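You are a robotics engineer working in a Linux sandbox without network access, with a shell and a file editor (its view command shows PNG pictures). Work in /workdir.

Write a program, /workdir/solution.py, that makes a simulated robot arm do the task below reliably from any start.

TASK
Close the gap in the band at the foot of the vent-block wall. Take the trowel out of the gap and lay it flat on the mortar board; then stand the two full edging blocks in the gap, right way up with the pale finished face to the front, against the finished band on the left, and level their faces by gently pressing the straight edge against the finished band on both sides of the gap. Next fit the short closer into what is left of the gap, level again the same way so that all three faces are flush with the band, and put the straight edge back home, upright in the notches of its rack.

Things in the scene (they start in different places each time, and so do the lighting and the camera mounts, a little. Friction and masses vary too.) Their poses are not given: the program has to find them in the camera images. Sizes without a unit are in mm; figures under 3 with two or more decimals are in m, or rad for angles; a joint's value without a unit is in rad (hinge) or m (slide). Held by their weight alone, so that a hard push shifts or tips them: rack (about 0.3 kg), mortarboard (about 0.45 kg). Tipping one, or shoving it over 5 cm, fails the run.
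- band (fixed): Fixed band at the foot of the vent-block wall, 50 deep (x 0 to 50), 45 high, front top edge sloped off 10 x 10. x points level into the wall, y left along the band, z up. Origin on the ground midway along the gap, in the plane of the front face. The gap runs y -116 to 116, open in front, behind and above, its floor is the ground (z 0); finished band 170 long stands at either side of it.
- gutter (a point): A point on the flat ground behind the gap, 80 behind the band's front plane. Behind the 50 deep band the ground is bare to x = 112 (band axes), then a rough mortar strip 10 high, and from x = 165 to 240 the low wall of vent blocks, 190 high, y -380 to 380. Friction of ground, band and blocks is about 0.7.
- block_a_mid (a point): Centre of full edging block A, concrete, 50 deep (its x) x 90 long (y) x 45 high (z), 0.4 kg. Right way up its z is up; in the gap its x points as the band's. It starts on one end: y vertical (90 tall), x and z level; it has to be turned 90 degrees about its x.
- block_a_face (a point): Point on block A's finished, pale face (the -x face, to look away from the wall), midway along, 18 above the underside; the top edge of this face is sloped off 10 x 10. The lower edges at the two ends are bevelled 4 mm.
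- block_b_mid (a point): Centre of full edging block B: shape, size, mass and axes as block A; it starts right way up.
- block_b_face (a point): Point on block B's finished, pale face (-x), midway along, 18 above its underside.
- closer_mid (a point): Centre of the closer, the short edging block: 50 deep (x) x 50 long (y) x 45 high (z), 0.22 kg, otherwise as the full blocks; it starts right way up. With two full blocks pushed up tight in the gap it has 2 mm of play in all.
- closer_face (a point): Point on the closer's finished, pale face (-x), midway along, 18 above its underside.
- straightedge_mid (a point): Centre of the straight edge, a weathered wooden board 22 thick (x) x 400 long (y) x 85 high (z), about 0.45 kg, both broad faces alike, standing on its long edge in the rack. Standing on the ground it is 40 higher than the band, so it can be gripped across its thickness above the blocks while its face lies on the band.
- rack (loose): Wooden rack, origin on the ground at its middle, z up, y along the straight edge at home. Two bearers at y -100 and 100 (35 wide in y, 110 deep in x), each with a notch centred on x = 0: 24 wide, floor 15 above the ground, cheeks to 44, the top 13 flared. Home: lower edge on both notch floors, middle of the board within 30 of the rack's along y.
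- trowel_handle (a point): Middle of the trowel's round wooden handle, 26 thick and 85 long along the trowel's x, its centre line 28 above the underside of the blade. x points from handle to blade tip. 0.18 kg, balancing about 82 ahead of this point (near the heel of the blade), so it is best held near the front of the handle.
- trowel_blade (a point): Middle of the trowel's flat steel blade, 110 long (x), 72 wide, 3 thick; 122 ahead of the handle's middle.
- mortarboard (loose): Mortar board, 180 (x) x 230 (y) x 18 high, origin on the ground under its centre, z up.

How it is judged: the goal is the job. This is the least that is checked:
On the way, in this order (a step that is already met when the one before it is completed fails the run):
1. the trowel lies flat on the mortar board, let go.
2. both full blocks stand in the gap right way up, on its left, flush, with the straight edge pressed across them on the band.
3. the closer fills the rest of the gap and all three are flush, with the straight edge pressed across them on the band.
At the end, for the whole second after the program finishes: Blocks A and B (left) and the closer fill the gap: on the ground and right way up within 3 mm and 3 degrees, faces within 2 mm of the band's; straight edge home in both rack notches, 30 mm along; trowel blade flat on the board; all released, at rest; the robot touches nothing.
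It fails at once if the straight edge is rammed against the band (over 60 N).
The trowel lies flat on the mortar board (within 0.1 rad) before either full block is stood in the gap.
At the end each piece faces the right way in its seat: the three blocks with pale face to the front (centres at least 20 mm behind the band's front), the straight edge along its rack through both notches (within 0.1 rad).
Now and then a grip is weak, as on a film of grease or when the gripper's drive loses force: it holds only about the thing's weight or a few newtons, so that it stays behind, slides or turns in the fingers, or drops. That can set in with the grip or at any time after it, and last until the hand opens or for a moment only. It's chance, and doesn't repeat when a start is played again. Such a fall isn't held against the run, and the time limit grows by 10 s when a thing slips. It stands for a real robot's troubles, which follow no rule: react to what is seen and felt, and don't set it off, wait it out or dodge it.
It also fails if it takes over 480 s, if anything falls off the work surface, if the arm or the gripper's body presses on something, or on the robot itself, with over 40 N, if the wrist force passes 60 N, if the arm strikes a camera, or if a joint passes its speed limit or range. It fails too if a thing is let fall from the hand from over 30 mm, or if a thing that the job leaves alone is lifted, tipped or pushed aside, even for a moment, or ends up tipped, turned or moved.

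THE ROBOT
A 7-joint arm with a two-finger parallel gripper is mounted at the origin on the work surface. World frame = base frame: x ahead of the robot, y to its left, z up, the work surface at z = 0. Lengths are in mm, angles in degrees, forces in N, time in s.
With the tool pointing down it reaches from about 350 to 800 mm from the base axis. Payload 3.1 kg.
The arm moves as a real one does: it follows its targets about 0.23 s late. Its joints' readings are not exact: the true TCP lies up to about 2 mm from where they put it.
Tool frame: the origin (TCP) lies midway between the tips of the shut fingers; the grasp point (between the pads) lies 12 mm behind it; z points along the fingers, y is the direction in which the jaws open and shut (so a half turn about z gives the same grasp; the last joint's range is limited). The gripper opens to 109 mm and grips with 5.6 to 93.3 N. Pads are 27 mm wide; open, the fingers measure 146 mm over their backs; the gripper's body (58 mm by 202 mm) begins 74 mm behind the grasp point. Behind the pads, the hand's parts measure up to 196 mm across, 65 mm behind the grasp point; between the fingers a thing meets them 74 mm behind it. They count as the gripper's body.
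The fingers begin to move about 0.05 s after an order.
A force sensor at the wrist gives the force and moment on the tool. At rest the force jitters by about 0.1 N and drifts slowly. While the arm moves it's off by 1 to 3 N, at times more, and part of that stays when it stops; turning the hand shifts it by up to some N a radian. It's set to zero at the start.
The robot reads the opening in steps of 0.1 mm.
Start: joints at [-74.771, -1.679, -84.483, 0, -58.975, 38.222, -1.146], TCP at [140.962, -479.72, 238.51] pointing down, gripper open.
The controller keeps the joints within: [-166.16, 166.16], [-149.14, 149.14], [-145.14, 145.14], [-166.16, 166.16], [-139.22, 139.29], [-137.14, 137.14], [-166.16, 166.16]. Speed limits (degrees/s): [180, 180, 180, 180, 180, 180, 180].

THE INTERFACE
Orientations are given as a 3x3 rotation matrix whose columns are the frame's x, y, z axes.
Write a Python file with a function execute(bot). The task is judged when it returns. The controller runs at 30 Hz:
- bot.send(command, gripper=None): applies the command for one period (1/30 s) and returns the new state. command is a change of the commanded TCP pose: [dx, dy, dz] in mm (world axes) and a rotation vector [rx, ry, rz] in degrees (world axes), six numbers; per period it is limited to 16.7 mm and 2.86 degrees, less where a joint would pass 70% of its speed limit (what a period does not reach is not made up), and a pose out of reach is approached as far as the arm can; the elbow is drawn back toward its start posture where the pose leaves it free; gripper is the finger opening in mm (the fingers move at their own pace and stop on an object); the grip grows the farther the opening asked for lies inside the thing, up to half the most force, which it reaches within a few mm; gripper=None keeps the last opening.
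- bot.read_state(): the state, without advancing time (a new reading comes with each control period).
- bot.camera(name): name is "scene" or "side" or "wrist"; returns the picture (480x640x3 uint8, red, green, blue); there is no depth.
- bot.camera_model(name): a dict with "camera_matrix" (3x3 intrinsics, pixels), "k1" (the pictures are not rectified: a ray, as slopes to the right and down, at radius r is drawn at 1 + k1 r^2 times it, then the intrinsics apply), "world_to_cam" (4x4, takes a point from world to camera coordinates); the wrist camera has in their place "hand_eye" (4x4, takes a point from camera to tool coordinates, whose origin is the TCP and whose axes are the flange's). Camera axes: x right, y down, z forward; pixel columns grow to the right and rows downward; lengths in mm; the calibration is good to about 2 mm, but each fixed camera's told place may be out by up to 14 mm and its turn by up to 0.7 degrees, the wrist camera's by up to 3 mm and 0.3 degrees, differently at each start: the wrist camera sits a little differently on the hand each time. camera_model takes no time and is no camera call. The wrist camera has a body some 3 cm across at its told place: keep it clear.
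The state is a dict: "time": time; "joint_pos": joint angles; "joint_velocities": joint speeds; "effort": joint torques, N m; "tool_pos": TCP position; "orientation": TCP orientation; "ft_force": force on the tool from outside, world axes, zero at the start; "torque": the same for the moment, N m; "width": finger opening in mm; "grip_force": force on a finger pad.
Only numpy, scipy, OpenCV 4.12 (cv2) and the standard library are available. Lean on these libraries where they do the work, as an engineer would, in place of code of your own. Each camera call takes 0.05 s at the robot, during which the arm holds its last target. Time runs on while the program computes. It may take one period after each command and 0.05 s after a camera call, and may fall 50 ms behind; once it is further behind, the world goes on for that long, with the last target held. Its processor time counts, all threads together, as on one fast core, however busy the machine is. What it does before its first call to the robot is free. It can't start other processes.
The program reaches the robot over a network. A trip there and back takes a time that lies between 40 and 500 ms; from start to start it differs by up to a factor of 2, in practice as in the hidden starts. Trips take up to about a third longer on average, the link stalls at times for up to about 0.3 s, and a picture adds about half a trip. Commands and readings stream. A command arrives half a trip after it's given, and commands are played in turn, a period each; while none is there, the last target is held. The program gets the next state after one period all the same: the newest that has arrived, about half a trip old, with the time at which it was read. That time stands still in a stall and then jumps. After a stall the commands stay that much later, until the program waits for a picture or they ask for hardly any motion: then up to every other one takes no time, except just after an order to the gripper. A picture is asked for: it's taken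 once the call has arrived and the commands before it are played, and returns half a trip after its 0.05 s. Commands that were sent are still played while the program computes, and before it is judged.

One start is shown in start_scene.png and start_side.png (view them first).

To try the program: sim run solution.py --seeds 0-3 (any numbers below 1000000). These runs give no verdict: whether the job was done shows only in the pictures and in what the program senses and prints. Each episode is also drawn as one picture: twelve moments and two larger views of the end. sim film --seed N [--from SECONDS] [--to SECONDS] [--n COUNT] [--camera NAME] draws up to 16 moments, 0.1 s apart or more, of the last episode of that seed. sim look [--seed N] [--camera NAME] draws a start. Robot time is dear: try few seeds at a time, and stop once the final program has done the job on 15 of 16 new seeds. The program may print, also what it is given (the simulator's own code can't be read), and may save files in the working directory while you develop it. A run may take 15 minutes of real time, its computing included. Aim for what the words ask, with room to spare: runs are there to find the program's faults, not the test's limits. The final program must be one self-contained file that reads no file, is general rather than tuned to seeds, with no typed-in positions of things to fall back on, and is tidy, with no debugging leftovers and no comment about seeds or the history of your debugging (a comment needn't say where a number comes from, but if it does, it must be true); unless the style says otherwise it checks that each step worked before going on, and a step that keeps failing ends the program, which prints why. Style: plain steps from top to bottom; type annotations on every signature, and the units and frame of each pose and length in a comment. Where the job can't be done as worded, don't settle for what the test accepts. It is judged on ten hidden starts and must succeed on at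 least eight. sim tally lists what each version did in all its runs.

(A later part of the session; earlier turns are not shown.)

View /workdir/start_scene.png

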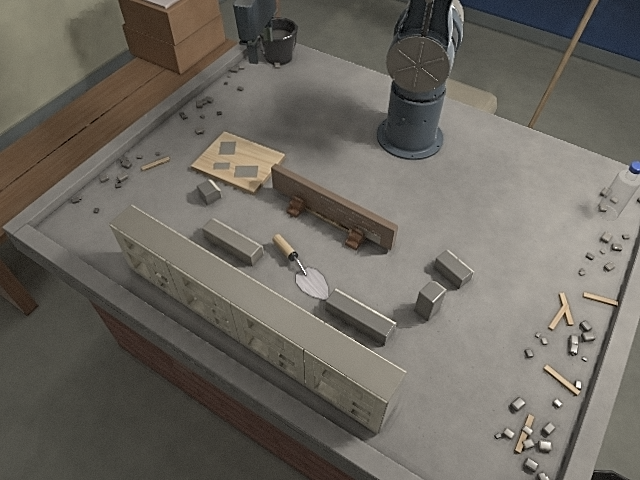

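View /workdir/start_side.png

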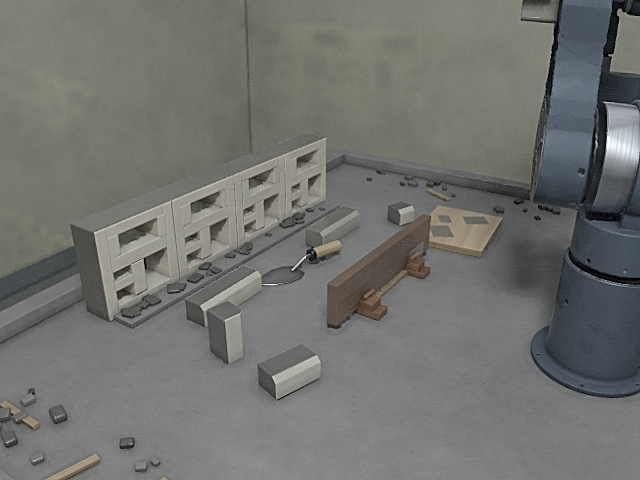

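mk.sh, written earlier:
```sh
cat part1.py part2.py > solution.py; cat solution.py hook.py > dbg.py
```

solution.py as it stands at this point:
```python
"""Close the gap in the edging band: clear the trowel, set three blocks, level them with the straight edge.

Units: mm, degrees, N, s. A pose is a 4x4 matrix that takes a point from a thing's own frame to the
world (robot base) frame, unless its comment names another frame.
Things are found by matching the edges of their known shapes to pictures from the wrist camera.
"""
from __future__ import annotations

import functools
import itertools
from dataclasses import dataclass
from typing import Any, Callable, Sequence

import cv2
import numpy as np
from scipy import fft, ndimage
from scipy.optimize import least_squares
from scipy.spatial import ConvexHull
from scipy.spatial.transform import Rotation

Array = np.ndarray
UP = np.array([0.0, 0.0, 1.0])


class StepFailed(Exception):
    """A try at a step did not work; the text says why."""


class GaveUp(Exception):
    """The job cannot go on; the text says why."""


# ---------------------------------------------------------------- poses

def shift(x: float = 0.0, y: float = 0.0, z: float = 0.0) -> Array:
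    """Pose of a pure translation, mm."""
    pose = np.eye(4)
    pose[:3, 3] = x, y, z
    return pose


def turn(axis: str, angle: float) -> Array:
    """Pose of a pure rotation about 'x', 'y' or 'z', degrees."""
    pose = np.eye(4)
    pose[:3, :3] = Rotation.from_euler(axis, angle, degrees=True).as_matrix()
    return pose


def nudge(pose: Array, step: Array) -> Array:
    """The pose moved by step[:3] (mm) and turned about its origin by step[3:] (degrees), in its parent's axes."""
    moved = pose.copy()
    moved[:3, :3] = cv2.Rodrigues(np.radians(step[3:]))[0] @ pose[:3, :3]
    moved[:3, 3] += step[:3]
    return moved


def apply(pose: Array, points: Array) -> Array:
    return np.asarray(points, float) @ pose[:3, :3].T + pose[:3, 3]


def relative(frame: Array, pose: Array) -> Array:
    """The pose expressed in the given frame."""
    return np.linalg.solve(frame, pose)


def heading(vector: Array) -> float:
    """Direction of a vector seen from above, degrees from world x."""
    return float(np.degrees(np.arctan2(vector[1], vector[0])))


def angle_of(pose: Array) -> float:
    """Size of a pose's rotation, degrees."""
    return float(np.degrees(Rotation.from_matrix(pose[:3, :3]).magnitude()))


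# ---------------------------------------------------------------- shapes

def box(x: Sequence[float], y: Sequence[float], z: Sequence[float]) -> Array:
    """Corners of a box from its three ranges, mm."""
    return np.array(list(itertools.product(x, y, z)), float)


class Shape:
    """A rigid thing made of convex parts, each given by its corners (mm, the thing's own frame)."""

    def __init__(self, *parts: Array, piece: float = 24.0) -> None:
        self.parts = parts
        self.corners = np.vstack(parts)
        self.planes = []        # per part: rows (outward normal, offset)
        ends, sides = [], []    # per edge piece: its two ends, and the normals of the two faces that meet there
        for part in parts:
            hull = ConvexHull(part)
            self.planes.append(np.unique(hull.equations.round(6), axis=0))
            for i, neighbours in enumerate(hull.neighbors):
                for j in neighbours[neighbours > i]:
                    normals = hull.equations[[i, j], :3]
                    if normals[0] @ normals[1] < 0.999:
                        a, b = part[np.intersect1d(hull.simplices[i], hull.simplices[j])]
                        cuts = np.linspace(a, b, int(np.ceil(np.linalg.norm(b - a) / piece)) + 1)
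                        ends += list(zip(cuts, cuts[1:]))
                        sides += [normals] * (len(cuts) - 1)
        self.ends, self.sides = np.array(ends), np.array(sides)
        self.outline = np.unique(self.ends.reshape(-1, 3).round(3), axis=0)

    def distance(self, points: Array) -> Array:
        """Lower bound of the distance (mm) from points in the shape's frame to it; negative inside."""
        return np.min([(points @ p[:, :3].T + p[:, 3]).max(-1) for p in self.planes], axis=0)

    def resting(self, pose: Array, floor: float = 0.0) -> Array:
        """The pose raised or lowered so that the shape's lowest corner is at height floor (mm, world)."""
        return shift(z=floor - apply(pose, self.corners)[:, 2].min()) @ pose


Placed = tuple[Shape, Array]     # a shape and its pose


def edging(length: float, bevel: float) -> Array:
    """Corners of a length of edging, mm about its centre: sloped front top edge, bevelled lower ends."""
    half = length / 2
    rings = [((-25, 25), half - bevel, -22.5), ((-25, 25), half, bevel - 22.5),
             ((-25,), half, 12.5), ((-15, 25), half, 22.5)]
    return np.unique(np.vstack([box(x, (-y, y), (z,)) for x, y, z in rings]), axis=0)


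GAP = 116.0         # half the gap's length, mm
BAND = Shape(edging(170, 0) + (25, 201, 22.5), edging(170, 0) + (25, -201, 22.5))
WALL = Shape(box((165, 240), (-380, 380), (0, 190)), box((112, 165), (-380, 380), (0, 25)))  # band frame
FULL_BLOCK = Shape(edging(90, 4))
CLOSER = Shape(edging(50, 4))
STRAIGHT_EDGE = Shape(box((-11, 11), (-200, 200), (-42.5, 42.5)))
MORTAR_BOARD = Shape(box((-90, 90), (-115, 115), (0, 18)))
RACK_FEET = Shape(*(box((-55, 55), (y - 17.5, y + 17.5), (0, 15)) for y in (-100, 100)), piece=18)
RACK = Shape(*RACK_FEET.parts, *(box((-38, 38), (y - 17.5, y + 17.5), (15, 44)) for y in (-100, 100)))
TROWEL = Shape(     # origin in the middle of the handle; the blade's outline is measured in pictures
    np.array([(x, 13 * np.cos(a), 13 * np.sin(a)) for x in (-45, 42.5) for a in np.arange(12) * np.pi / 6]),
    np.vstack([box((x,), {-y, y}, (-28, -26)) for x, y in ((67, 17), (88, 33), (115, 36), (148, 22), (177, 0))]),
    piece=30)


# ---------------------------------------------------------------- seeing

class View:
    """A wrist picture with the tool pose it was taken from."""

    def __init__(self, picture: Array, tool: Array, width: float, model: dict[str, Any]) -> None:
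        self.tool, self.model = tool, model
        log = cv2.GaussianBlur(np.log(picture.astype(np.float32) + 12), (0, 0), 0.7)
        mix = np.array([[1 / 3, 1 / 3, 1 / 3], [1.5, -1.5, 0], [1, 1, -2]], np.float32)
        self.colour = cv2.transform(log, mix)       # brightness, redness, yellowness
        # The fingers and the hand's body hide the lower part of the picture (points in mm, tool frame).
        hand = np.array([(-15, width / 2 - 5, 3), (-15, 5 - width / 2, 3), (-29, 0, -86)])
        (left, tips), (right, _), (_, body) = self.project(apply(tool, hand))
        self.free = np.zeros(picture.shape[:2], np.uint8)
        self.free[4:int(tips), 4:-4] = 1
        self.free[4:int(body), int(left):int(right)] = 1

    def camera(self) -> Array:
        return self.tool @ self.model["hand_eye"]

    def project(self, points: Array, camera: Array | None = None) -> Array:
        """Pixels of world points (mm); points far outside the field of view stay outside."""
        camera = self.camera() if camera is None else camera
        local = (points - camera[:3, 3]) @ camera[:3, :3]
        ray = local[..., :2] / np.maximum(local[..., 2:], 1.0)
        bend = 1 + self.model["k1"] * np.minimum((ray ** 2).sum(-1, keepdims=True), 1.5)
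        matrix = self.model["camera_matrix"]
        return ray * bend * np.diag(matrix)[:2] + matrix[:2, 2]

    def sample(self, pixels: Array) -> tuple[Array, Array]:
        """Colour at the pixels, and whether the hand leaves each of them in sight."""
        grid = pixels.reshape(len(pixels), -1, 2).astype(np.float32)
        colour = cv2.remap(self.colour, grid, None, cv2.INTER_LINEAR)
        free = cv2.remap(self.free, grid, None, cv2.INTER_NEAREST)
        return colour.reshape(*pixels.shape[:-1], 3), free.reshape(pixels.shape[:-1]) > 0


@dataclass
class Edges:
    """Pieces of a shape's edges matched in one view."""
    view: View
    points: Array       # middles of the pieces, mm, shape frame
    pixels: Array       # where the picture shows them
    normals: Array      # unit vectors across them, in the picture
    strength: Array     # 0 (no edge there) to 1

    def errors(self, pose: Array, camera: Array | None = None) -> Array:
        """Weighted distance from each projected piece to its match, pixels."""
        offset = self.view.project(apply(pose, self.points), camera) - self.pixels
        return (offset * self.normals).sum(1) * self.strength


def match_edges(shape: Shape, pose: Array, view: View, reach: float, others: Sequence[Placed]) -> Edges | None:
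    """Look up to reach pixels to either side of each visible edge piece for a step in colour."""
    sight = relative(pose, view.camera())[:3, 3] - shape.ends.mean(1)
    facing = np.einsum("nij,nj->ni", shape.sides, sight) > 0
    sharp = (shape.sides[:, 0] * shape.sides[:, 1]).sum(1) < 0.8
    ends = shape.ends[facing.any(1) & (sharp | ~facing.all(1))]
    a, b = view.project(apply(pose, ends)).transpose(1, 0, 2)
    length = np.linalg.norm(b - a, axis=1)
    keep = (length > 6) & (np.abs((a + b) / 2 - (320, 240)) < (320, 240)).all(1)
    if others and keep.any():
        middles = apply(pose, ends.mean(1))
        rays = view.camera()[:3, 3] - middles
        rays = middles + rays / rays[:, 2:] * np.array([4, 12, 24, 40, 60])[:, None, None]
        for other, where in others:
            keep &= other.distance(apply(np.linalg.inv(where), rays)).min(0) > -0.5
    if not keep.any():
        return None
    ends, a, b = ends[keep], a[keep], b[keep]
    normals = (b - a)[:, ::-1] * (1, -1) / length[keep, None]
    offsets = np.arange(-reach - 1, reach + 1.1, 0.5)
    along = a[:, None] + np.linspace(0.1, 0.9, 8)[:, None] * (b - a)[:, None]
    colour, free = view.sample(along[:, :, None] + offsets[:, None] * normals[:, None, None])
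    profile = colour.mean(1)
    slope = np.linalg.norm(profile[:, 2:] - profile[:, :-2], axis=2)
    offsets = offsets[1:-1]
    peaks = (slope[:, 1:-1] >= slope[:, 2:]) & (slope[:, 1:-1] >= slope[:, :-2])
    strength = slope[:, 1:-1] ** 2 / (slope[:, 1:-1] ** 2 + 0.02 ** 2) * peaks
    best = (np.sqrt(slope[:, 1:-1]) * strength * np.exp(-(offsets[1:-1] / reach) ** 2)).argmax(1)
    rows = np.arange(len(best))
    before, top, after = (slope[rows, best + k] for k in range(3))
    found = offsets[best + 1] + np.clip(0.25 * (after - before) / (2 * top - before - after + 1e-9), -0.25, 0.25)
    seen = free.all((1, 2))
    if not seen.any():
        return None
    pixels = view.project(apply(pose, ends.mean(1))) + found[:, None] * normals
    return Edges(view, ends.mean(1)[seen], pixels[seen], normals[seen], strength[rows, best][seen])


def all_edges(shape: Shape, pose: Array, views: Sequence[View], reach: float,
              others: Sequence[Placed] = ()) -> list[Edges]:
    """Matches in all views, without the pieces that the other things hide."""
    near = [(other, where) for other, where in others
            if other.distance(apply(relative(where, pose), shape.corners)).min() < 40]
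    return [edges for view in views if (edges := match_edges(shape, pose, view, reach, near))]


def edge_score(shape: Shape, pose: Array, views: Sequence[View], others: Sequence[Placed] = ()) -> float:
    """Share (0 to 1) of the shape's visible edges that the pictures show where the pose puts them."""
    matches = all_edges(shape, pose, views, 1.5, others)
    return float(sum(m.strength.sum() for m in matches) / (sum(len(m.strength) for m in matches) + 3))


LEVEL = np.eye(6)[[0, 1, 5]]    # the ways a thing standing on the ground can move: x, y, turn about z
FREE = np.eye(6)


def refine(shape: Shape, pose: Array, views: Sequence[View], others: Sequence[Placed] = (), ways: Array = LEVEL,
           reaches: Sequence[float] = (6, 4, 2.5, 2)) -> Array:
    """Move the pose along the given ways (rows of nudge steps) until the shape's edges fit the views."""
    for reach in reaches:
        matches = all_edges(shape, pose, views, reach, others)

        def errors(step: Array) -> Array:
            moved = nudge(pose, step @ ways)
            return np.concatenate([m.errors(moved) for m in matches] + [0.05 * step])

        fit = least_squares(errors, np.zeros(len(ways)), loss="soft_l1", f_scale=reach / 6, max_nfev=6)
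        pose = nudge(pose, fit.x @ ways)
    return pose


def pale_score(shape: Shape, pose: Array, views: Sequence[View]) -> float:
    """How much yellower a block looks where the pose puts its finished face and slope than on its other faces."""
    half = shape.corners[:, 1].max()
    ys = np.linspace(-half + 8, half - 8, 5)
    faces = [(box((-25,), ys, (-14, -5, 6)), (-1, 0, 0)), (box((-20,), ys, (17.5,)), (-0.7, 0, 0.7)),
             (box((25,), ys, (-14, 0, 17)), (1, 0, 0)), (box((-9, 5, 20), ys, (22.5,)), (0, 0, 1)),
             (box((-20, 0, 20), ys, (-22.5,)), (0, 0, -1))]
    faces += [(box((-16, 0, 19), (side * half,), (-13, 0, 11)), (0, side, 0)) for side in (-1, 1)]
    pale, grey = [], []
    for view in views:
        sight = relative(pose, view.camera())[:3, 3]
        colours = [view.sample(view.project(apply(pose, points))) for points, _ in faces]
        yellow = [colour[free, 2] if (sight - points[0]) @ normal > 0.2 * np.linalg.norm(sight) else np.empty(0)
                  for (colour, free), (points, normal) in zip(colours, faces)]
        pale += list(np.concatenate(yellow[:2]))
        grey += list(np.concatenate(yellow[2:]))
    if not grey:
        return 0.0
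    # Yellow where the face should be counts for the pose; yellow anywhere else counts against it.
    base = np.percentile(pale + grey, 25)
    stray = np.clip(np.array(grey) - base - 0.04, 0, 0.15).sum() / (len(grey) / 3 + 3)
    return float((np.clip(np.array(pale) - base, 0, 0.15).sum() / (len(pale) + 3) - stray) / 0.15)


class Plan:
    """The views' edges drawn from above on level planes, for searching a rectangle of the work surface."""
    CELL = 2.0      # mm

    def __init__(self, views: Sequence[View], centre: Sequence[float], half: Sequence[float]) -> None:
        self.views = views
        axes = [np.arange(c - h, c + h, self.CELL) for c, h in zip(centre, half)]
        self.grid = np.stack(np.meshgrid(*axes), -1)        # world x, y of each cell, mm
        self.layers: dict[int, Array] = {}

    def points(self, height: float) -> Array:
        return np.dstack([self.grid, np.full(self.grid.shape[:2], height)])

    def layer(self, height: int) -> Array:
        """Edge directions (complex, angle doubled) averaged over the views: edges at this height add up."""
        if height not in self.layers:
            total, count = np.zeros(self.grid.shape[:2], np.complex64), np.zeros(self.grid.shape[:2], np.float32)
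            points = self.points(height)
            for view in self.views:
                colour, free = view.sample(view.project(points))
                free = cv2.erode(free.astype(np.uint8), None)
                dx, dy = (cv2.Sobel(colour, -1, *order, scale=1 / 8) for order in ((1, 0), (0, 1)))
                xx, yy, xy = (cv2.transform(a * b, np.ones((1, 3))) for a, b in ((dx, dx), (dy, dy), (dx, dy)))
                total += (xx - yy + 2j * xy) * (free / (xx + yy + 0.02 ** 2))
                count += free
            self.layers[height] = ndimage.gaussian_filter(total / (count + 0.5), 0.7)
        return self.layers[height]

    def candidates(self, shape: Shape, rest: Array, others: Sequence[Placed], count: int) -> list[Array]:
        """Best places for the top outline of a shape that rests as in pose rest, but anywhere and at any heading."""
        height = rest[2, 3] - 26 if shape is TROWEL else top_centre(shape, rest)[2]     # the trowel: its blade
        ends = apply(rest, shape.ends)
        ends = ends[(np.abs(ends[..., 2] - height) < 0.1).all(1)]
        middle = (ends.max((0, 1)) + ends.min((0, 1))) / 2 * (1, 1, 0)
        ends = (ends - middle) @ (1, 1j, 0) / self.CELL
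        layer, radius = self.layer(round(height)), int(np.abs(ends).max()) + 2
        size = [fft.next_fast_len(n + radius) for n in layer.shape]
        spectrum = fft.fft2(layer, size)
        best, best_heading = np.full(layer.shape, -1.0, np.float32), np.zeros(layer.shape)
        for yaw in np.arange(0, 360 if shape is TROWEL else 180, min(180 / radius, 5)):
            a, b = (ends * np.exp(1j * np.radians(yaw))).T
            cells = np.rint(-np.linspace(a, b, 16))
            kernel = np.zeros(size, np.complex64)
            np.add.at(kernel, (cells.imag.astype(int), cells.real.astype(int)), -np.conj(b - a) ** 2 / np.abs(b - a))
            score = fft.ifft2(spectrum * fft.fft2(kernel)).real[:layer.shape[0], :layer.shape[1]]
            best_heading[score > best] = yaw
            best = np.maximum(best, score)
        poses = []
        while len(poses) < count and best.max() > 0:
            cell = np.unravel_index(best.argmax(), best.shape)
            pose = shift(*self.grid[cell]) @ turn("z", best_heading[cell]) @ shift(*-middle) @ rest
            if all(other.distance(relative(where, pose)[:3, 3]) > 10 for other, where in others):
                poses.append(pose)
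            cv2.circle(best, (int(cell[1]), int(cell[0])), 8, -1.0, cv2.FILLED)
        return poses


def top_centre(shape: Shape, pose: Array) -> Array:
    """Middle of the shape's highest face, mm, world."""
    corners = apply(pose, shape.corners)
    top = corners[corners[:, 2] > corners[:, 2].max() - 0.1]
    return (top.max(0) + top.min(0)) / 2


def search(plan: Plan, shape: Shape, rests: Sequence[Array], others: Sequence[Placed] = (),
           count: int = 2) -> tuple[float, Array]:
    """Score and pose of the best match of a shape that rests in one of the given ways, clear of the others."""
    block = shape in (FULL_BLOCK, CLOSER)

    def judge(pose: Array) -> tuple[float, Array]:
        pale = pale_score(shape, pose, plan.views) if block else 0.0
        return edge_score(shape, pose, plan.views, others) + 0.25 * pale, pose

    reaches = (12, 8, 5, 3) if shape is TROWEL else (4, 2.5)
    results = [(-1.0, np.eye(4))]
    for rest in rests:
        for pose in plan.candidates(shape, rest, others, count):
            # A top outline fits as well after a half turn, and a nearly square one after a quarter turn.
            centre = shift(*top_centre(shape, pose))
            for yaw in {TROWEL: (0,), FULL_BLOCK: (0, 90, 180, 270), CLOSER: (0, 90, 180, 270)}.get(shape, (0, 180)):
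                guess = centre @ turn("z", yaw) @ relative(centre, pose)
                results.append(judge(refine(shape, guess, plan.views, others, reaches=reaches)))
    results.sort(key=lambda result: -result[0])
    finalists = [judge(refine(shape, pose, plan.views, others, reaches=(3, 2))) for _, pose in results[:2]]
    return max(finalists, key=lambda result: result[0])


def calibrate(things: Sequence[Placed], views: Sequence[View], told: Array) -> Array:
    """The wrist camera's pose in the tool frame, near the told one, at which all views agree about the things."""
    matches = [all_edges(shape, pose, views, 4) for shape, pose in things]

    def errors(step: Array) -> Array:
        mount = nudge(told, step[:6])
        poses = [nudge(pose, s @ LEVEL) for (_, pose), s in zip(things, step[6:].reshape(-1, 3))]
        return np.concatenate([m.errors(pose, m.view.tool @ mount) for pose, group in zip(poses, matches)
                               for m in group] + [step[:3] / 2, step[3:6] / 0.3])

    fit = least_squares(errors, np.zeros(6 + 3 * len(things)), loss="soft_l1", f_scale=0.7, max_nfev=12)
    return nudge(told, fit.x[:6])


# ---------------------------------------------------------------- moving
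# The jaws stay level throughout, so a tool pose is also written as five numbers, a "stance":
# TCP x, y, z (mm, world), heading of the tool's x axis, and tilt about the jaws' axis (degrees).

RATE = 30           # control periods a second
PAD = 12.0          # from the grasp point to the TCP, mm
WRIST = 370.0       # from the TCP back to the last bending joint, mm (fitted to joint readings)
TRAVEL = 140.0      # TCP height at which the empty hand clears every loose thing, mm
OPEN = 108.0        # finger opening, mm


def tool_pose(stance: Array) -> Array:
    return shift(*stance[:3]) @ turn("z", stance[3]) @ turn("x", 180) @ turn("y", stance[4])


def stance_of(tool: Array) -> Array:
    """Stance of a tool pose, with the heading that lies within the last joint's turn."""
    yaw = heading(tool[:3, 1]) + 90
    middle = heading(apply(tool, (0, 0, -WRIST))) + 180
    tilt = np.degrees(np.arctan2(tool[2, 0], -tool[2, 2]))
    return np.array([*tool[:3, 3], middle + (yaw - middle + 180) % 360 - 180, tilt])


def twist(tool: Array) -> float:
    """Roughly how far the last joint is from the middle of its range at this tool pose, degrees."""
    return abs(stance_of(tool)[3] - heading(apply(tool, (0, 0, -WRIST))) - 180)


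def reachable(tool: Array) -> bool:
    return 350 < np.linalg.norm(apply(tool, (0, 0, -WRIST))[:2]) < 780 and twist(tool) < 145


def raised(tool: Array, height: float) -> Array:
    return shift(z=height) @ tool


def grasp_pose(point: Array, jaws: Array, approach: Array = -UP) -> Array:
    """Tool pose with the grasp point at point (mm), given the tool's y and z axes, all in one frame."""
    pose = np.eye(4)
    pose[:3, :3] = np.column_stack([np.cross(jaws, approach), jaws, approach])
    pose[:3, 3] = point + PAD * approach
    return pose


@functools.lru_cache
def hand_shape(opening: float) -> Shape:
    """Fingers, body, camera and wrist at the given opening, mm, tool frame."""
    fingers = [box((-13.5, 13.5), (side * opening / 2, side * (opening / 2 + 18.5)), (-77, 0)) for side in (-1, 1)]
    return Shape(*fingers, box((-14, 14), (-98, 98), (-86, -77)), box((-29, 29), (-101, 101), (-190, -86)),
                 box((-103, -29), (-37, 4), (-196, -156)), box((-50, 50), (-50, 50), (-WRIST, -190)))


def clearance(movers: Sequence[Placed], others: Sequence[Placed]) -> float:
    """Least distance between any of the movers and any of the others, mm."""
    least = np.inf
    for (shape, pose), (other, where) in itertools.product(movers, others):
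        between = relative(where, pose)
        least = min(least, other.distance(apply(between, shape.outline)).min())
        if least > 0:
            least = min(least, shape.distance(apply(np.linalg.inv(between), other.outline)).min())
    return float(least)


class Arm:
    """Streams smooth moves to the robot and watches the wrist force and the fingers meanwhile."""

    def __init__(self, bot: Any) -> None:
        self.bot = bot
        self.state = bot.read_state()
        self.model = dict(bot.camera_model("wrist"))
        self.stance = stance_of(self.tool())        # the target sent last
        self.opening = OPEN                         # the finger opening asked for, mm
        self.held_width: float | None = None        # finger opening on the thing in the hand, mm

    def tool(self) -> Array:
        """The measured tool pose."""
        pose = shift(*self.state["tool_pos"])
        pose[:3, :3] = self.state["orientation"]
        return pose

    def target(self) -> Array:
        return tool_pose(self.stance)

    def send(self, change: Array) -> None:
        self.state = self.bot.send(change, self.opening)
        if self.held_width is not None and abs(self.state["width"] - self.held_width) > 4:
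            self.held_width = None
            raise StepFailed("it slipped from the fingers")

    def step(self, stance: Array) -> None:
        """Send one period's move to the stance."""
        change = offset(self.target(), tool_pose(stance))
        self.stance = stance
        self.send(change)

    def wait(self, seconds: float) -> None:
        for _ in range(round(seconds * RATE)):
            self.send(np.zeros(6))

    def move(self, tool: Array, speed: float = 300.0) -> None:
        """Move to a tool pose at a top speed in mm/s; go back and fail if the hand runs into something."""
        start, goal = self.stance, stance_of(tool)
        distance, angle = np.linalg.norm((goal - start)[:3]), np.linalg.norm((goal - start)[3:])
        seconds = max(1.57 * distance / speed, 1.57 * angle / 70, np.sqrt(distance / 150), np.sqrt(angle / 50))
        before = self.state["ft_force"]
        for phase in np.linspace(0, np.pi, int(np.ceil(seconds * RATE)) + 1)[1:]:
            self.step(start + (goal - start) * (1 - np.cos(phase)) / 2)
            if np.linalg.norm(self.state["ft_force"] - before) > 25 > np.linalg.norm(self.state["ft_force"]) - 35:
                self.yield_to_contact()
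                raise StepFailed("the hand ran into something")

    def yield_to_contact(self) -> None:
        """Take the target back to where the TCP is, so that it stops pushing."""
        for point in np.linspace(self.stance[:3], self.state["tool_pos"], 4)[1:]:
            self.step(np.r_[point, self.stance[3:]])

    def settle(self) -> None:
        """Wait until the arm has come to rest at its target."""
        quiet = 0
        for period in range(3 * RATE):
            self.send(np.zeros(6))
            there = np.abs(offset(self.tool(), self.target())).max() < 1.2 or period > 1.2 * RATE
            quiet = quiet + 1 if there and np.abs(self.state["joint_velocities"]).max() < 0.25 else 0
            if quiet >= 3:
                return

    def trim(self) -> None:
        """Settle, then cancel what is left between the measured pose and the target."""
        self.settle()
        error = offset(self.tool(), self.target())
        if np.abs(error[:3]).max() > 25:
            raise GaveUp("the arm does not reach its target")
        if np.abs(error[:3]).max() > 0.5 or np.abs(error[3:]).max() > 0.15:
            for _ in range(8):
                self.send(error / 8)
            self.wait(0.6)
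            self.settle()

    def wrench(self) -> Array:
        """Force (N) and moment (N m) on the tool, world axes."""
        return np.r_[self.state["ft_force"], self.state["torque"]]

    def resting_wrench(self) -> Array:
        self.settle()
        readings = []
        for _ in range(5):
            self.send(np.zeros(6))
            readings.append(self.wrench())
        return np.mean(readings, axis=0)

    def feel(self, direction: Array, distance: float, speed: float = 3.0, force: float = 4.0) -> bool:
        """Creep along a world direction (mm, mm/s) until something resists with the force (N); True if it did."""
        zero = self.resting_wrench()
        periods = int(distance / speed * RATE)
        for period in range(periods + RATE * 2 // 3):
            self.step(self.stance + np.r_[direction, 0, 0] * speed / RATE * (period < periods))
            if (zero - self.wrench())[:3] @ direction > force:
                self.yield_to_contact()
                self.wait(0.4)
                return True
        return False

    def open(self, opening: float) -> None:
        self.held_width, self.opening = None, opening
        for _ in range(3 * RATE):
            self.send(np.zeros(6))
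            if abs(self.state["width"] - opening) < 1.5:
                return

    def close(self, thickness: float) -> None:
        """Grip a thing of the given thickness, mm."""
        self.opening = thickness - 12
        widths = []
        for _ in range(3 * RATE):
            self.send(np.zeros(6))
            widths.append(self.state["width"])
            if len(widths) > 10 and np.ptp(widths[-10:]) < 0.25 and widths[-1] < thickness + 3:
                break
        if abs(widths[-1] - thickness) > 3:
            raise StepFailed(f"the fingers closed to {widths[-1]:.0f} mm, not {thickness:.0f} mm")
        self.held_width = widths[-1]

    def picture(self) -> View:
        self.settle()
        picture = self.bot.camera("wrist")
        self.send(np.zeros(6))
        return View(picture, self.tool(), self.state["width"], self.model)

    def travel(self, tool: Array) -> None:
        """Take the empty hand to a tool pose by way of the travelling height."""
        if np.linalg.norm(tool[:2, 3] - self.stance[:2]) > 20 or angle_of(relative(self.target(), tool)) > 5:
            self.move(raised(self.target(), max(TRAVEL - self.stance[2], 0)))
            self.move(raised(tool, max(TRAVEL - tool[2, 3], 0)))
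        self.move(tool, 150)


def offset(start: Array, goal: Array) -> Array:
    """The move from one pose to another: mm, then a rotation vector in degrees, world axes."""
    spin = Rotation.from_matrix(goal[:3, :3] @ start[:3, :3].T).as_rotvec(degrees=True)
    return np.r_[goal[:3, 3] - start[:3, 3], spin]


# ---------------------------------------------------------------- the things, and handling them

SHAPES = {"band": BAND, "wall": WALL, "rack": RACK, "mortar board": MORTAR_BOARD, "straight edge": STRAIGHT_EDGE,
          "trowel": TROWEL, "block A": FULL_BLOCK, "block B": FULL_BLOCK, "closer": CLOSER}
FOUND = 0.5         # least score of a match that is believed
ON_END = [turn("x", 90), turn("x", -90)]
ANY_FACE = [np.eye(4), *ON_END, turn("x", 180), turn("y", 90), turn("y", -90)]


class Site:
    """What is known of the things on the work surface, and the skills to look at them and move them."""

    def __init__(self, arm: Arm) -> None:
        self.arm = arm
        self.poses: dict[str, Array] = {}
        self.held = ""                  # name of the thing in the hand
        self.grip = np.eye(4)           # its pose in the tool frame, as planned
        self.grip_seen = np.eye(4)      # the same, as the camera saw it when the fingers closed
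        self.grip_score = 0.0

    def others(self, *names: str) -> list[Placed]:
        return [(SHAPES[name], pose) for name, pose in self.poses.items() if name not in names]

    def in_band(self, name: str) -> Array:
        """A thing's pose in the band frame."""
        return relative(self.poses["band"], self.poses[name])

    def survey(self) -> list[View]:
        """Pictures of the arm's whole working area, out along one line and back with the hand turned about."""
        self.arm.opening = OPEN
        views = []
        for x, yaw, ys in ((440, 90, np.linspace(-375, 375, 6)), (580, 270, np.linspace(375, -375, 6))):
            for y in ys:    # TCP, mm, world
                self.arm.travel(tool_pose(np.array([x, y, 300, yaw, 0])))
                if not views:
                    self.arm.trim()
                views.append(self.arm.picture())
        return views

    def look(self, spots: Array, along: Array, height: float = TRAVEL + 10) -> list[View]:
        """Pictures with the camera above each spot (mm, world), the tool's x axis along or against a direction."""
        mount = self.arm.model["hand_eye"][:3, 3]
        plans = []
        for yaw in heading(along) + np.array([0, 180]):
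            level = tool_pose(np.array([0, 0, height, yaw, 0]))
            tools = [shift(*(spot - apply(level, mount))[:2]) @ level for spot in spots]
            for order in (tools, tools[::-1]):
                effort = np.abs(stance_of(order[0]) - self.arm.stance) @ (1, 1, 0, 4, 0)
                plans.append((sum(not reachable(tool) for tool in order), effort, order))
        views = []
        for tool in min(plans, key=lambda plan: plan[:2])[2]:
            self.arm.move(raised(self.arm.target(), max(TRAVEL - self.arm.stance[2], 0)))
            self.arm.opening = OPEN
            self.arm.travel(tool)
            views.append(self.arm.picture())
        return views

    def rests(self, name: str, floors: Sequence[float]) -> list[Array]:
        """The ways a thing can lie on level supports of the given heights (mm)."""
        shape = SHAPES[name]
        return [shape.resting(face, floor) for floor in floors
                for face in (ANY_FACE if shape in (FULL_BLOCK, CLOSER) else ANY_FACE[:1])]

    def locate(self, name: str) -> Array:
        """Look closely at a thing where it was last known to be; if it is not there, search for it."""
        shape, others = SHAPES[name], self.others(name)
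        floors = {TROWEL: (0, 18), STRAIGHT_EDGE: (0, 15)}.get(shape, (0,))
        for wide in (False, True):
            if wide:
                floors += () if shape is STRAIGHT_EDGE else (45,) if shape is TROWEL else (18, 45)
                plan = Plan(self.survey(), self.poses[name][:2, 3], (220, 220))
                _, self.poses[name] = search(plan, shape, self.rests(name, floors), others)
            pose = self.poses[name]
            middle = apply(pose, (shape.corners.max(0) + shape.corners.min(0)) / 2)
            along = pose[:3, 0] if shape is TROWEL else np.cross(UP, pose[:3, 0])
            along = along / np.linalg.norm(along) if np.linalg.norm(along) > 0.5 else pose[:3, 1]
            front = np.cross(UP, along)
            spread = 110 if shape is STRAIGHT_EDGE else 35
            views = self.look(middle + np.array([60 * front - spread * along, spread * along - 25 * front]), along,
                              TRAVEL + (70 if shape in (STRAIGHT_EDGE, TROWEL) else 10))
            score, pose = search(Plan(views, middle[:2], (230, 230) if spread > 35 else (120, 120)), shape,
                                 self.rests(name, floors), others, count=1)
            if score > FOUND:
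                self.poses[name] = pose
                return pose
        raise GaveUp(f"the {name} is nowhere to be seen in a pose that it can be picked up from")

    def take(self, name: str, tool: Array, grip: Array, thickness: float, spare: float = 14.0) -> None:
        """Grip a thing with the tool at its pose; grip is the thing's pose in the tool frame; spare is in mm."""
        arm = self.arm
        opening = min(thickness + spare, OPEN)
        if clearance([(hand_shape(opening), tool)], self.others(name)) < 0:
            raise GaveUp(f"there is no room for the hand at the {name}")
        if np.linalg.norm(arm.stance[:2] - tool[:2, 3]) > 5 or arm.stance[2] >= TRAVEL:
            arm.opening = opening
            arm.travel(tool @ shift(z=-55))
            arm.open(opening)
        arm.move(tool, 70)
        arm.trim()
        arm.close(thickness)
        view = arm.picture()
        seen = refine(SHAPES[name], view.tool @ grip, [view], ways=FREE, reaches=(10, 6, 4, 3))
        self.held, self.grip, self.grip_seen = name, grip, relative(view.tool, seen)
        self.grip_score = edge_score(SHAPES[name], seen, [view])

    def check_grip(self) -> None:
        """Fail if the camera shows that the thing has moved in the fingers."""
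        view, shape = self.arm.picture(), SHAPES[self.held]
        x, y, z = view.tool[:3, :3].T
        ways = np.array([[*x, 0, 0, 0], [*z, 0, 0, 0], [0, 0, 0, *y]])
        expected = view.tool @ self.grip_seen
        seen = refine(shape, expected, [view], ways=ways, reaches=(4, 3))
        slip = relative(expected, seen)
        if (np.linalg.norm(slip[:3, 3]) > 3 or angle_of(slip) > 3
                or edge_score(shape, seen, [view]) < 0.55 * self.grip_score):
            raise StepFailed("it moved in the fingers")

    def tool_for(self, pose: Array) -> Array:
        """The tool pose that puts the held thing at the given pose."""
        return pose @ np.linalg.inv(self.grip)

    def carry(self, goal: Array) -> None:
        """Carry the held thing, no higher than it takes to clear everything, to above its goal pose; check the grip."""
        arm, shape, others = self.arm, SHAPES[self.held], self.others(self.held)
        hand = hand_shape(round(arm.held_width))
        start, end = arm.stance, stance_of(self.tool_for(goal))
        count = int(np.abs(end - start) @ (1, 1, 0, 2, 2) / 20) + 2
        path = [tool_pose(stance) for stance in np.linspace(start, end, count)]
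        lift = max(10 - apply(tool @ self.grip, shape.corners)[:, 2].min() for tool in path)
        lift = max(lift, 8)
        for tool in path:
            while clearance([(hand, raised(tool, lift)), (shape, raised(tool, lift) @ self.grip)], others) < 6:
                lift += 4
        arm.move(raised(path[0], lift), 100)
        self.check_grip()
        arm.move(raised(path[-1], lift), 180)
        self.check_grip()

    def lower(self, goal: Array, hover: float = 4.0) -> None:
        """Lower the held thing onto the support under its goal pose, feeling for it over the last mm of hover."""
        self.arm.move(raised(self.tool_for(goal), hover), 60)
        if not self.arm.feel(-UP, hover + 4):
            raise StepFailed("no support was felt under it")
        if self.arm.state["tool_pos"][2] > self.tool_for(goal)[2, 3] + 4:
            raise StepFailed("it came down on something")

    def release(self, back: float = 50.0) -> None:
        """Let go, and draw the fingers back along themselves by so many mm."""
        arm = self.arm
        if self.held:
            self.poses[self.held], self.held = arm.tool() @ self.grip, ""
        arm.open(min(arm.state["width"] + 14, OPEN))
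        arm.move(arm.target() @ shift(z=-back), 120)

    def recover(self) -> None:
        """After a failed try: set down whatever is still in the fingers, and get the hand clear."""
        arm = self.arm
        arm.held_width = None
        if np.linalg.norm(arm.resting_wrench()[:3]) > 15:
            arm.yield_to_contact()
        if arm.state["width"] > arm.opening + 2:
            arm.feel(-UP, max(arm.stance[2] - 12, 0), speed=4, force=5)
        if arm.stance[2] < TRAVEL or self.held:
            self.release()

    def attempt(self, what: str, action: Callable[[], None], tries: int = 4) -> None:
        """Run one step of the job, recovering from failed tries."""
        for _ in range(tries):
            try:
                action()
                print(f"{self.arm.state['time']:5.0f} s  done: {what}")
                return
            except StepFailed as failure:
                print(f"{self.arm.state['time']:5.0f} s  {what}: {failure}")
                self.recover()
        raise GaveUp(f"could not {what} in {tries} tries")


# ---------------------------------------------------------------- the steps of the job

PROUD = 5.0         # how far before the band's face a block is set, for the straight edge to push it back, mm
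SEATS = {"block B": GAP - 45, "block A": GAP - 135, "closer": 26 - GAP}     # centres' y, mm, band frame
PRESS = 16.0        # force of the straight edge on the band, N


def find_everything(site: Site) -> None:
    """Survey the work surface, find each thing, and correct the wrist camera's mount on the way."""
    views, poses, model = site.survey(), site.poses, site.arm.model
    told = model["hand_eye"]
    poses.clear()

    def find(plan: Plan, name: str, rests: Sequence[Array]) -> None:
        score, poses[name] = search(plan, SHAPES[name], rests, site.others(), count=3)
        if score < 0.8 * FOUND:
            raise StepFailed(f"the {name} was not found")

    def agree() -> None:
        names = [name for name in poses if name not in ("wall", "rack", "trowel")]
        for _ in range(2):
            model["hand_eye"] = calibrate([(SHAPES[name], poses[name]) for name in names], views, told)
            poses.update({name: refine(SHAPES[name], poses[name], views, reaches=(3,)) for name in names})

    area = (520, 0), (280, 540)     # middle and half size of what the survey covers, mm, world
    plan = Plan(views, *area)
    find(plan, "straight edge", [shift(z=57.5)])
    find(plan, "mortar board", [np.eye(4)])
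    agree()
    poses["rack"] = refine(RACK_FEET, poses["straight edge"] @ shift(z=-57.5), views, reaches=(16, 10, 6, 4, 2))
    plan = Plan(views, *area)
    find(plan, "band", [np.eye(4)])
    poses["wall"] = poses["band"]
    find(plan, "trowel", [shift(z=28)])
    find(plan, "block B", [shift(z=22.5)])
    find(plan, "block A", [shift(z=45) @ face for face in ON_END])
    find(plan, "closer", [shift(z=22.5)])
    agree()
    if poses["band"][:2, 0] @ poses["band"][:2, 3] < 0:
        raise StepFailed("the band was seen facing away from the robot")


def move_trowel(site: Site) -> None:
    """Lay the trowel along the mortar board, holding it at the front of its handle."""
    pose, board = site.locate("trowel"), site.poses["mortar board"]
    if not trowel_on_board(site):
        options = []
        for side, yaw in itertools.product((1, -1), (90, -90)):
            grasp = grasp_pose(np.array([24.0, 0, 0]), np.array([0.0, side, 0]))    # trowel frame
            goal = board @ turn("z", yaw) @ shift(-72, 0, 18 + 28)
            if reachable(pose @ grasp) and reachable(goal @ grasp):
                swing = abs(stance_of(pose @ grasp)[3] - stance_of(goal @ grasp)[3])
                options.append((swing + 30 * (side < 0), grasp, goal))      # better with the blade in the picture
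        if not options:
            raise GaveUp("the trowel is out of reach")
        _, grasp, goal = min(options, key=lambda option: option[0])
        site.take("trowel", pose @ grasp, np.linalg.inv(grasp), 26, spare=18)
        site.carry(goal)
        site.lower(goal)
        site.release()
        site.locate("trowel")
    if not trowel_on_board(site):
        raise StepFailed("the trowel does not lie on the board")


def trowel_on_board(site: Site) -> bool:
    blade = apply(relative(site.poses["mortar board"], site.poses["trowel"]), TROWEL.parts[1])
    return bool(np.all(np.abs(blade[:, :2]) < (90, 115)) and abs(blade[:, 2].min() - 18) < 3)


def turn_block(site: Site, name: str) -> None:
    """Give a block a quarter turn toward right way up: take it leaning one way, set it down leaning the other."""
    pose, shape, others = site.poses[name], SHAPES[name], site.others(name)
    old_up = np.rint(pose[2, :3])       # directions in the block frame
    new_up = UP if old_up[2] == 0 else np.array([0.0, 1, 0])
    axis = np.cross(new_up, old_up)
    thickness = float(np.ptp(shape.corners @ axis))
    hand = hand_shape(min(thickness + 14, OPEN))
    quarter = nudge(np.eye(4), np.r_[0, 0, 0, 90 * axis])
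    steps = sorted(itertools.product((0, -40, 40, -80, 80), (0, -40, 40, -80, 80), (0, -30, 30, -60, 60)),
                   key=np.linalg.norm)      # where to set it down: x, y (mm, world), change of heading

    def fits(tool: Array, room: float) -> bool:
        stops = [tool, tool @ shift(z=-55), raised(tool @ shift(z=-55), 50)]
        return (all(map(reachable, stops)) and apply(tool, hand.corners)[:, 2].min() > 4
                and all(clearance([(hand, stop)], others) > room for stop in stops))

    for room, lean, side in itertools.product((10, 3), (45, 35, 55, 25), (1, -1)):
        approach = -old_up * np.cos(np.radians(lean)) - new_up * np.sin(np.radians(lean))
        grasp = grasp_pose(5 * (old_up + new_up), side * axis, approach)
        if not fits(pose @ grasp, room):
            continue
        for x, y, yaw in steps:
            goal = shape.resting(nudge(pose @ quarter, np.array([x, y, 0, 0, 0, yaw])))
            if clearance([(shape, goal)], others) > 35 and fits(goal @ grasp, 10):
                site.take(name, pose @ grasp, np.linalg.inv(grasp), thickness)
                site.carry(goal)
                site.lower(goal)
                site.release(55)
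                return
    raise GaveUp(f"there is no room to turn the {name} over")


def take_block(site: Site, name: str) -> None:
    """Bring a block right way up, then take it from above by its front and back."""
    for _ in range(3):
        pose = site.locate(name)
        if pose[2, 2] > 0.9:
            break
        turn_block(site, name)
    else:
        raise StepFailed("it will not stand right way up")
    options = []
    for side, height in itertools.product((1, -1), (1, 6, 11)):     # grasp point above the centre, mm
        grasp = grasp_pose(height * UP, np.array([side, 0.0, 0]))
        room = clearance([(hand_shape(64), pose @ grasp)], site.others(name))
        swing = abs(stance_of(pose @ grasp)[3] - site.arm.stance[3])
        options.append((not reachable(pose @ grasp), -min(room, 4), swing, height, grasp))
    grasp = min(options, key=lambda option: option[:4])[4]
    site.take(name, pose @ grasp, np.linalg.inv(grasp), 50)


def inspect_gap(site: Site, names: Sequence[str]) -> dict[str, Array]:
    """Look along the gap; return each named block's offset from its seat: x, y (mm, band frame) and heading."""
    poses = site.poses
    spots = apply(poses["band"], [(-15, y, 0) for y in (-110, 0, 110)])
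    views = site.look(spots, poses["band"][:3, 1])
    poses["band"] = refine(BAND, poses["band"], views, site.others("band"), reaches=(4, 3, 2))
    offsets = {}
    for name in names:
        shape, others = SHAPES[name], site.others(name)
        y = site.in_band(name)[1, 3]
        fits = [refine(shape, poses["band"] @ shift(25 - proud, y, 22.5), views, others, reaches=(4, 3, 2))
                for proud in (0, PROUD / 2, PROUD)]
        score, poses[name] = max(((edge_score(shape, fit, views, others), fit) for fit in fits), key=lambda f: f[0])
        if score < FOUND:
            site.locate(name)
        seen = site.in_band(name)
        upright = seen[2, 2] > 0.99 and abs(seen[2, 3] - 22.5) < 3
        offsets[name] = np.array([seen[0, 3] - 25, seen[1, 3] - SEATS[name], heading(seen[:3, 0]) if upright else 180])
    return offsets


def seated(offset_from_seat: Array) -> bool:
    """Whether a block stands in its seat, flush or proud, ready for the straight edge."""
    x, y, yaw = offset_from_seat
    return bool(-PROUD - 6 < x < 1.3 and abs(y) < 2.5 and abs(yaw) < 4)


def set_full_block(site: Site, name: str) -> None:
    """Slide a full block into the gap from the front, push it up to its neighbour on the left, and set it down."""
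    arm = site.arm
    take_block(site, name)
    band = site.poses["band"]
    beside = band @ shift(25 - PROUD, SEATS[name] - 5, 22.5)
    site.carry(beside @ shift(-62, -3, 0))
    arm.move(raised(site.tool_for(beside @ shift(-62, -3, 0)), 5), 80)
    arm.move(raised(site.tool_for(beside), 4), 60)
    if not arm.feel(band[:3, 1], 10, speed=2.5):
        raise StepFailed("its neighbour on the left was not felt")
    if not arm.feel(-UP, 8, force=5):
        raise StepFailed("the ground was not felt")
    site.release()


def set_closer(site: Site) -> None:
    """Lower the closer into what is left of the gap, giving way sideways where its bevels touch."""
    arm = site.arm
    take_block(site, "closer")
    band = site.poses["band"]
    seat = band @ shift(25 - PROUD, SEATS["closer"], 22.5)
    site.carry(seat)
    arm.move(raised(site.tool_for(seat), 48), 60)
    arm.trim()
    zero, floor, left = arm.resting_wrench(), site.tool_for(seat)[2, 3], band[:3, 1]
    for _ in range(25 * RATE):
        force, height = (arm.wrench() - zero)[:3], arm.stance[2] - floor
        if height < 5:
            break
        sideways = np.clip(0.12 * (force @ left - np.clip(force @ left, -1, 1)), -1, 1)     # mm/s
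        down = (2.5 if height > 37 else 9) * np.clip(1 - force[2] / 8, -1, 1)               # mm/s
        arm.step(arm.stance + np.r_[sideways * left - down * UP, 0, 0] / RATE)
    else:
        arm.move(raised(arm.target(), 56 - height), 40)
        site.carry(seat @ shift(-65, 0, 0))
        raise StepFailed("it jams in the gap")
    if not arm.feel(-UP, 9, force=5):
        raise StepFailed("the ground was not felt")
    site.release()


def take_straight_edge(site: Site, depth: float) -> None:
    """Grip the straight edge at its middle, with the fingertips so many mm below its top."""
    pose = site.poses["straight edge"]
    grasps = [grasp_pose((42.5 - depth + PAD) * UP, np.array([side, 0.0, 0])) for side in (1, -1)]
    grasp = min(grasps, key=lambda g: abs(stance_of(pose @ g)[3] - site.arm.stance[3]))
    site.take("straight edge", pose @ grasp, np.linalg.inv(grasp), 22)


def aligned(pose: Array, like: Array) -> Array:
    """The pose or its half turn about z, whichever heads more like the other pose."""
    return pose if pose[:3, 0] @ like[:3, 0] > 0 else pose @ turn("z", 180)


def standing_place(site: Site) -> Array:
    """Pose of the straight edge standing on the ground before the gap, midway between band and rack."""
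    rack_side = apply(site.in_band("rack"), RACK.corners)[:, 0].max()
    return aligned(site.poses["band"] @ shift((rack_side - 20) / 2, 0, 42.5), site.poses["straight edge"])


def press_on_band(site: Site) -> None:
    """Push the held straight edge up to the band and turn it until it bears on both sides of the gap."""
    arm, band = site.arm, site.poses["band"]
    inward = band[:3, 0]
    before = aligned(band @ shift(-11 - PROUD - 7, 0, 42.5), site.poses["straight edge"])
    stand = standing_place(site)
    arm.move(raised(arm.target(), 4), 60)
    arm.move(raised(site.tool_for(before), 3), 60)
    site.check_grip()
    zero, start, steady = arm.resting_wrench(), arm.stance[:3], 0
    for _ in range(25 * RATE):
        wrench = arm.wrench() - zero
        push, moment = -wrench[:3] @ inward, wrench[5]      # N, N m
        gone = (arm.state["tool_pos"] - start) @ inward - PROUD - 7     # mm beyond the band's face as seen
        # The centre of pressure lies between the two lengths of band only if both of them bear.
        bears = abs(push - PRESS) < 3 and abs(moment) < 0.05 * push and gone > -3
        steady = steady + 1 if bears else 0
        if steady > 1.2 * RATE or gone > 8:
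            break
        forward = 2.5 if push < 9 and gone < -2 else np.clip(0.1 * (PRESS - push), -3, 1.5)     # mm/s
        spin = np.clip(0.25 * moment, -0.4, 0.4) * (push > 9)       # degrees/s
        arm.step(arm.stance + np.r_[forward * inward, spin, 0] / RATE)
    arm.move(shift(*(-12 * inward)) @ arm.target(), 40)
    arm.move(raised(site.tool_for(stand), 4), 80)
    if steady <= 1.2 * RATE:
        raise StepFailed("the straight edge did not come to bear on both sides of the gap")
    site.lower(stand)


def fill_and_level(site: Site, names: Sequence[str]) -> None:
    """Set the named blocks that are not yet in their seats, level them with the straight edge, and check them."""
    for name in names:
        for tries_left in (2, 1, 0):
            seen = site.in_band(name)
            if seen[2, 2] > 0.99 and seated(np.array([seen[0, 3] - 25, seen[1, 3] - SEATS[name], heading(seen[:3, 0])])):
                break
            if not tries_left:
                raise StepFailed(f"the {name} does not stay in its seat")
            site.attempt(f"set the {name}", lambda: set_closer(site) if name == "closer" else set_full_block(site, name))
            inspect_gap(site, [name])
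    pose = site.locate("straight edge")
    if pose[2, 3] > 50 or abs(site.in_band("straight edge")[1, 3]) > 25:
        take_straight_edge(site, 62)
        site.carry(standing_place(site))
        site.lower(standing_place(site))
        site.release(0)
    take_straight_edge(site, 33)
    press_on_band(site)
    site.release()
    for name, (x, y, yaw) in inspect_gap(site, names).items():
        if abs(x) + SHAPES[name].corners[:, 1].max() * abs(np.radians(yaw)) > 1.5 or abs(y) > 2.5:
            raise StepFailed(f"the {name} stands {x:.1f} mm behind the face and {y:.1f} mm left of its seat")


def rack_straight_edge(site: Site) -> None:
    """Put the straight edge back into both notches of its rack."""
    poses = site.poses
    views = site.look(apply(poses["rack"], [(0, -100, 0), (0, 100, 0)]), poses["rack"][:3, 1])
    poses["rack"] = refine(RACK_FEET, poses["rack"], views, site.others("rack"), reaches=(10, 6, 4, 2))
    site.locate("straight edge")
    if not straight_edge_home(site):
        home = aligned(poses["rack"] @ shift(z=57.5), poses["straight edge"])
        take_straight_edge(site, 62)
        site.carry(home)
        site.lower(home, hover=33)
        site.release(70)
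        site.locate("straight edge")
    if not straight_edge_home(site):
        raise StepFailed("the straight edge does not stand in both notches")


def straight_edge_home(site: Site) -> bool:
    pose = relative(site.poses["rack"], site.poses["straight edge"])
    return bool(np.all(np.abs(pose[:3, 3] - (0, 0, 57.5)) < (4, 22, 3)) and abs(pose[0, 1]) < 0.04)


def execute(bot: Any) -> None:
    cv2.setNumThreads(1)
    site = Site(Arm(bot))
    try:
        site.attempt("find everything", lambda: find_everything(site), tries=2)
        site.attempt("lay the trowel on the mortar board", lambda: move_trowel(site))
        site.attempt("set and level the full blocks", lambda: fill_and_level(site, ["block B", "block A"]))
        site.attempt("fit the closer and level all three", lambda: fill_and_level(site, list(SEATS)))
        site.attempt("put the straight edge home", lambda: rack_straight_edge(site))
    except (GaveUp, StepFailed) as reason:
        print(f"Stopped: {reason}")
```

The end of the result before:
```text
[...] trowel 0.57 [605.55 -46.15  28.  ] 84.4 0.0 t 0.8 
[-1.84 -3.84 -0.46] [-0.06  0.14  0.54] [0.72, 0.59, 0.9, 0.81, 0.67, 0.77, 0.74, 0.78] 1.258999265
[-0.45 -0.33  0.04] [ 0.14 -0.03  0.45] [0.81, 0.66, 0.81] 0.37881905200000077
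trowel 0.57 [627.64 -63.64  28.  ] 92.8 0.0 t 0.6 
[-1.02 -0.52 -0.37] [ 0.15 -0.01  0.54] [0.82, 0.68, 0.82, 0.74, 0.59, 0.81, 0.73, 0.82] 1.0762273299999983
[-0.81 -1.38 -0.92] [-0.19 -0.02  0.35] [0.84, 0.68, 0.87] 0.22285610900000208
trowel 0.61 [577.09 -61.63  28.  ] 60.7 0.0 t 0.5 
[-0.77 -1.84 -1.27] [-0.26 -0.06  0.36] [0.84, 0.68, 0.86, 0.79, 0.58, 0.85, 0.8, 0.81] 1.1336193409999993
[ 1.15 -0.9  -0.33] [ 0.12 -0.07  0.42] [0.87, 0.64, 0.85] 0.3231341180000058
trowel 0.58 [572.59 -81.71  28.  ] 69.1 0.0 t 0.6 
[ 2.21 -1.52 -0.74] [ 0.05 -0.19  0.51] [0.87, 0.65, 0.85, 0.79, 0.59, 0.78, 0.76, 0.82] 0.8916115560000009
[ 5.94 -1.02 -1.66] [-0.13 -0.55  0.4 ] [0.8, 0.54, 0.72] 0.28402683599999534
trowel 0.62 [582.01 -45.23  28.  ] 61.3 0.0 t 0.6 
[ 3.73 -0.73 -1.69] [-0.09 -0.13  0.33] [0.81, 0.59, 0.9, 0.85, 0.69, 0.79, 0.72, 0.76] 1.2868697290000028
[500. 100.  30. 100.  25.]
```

```bash
cd /workdir; sed -i 's/if np.linalg.norm(self.state\["ft_force"\] - before) > 25 > np.linalg.norm(self.state\["ft_force"\]) - 35:/if np.linalg.norm(self.state["ft_force"]) > limit:/; s/        before = self.state\["ft_force"\]/        limit = max(25, np.linalg.norm(self.state["ft_force"]) + 10)       # N/' part2.py; sh mk.sh; time sim run dbg.py --seeds 0
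```

```text
seed 0: ran (133.33 s, 5.76 s of it while the program computed)
  peaks (forces smoothed over 0.04 s; joint_speed as a share of its limit): {'wrist_N': 12.77, 'joint_speed': 0.4}
  printed:
       [40.5] search STRAIGHT_EDGE 0.70 [430.71 -29.88  57.5 ] h176.4 up[0 0 1] v0-11 cpu 1.2
       [40.5] search MORTAR_BOARD 0.79 [ 403.17 -389.95    0.  ] h179.2 up[0 0 1] v0-11 cpu 0.8
       [40.5] search BAND 0.75 [638.95 -14.28   0.  ] h-3.5 up[0 0 1] v0-11 cpu 1.5
       [40.5] search TROWEL 0.55 [627.64 -63.99  28.  ] h92.9 up[0 0 1] v0-11 cpu 0.7
       [40.5] search FULL_BLOCK 0.85 [422.31 334.76  22.5 ] h33.1 up[0 0 1] v0-11 cpu 0.4
       [40.5] search FULL_BLOCK 0.85 [566.17 319.12  45.  ] h8.1 up[0 1 0] v0-11 cpu 1.1
       [40.5] search CLOSER 0.97 [ 564.62 -348.67   22.5 ] h-7.5 up[0 0 1] v0-11 cpu 0.5
       40 s  done: find everything
       [53.0] search TROWEL 0.56 [627.69 -66.59  28.  ] h92.3 up[0 0 1] v12-13 cpu 0.1
       [58.4] take trowel [626.73 -42.61  16.   272.28   0.  ] [ 6.87  1.26 23.53] [-12.17   5.6    3.14] w 25.3 F [-1.54 -4.08 -1.53 -0.16  0.07 -0.03]
       [61.3] grip trowel 0.43/0.49 [-0.04  0.18 -0.81] 0.3deg F [-1.35 -4.27 -2.29 -0.18  0.05 -0.06] gf 47 z 110 v15
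       [66.6] grip trowel 0.62/0.49 [-0.21 -0.05  0.29] 0.6deg F [-1.53 -4.12 -2.09 -0.18  0.05 -0.03] gf 47 z 128 v16
       [72.0] feel [-0. -0. -1.] True 3.0 peak 10
       [82.1] search TROWEL 0.47 [ 400.87 -459.59   46.  ] h90.0 up[0 0 1] v17-18 cpu 0.2
       [121.6] search TROWEL 0.63 [ 400.77 -456.58   46.  ] h88.6 up[0 0 1] v19-30 cpu 0.9
       [130.8] search TROWEL 0.48 [ 400.88 -459.62   46.  ] h89.9 up[0 0 1] v31-32 cpu 0.2
    Stopped: the trowel is nowhere to be seen in a pose that it can be picked up from
    file 303.57 he [-0.56 -0.09 -0.69] jmin [ -75.  -12.  -88.   -1.  -65.   29. -137.] jmax [ 39.  32. -42.   0. -41.  64. 129.]
seed 0 drawn, picture: /workdir/pics/film_16_0.png
1 run

real	2m33.812s
user	0m0.041s
sys	0m0.007s
```

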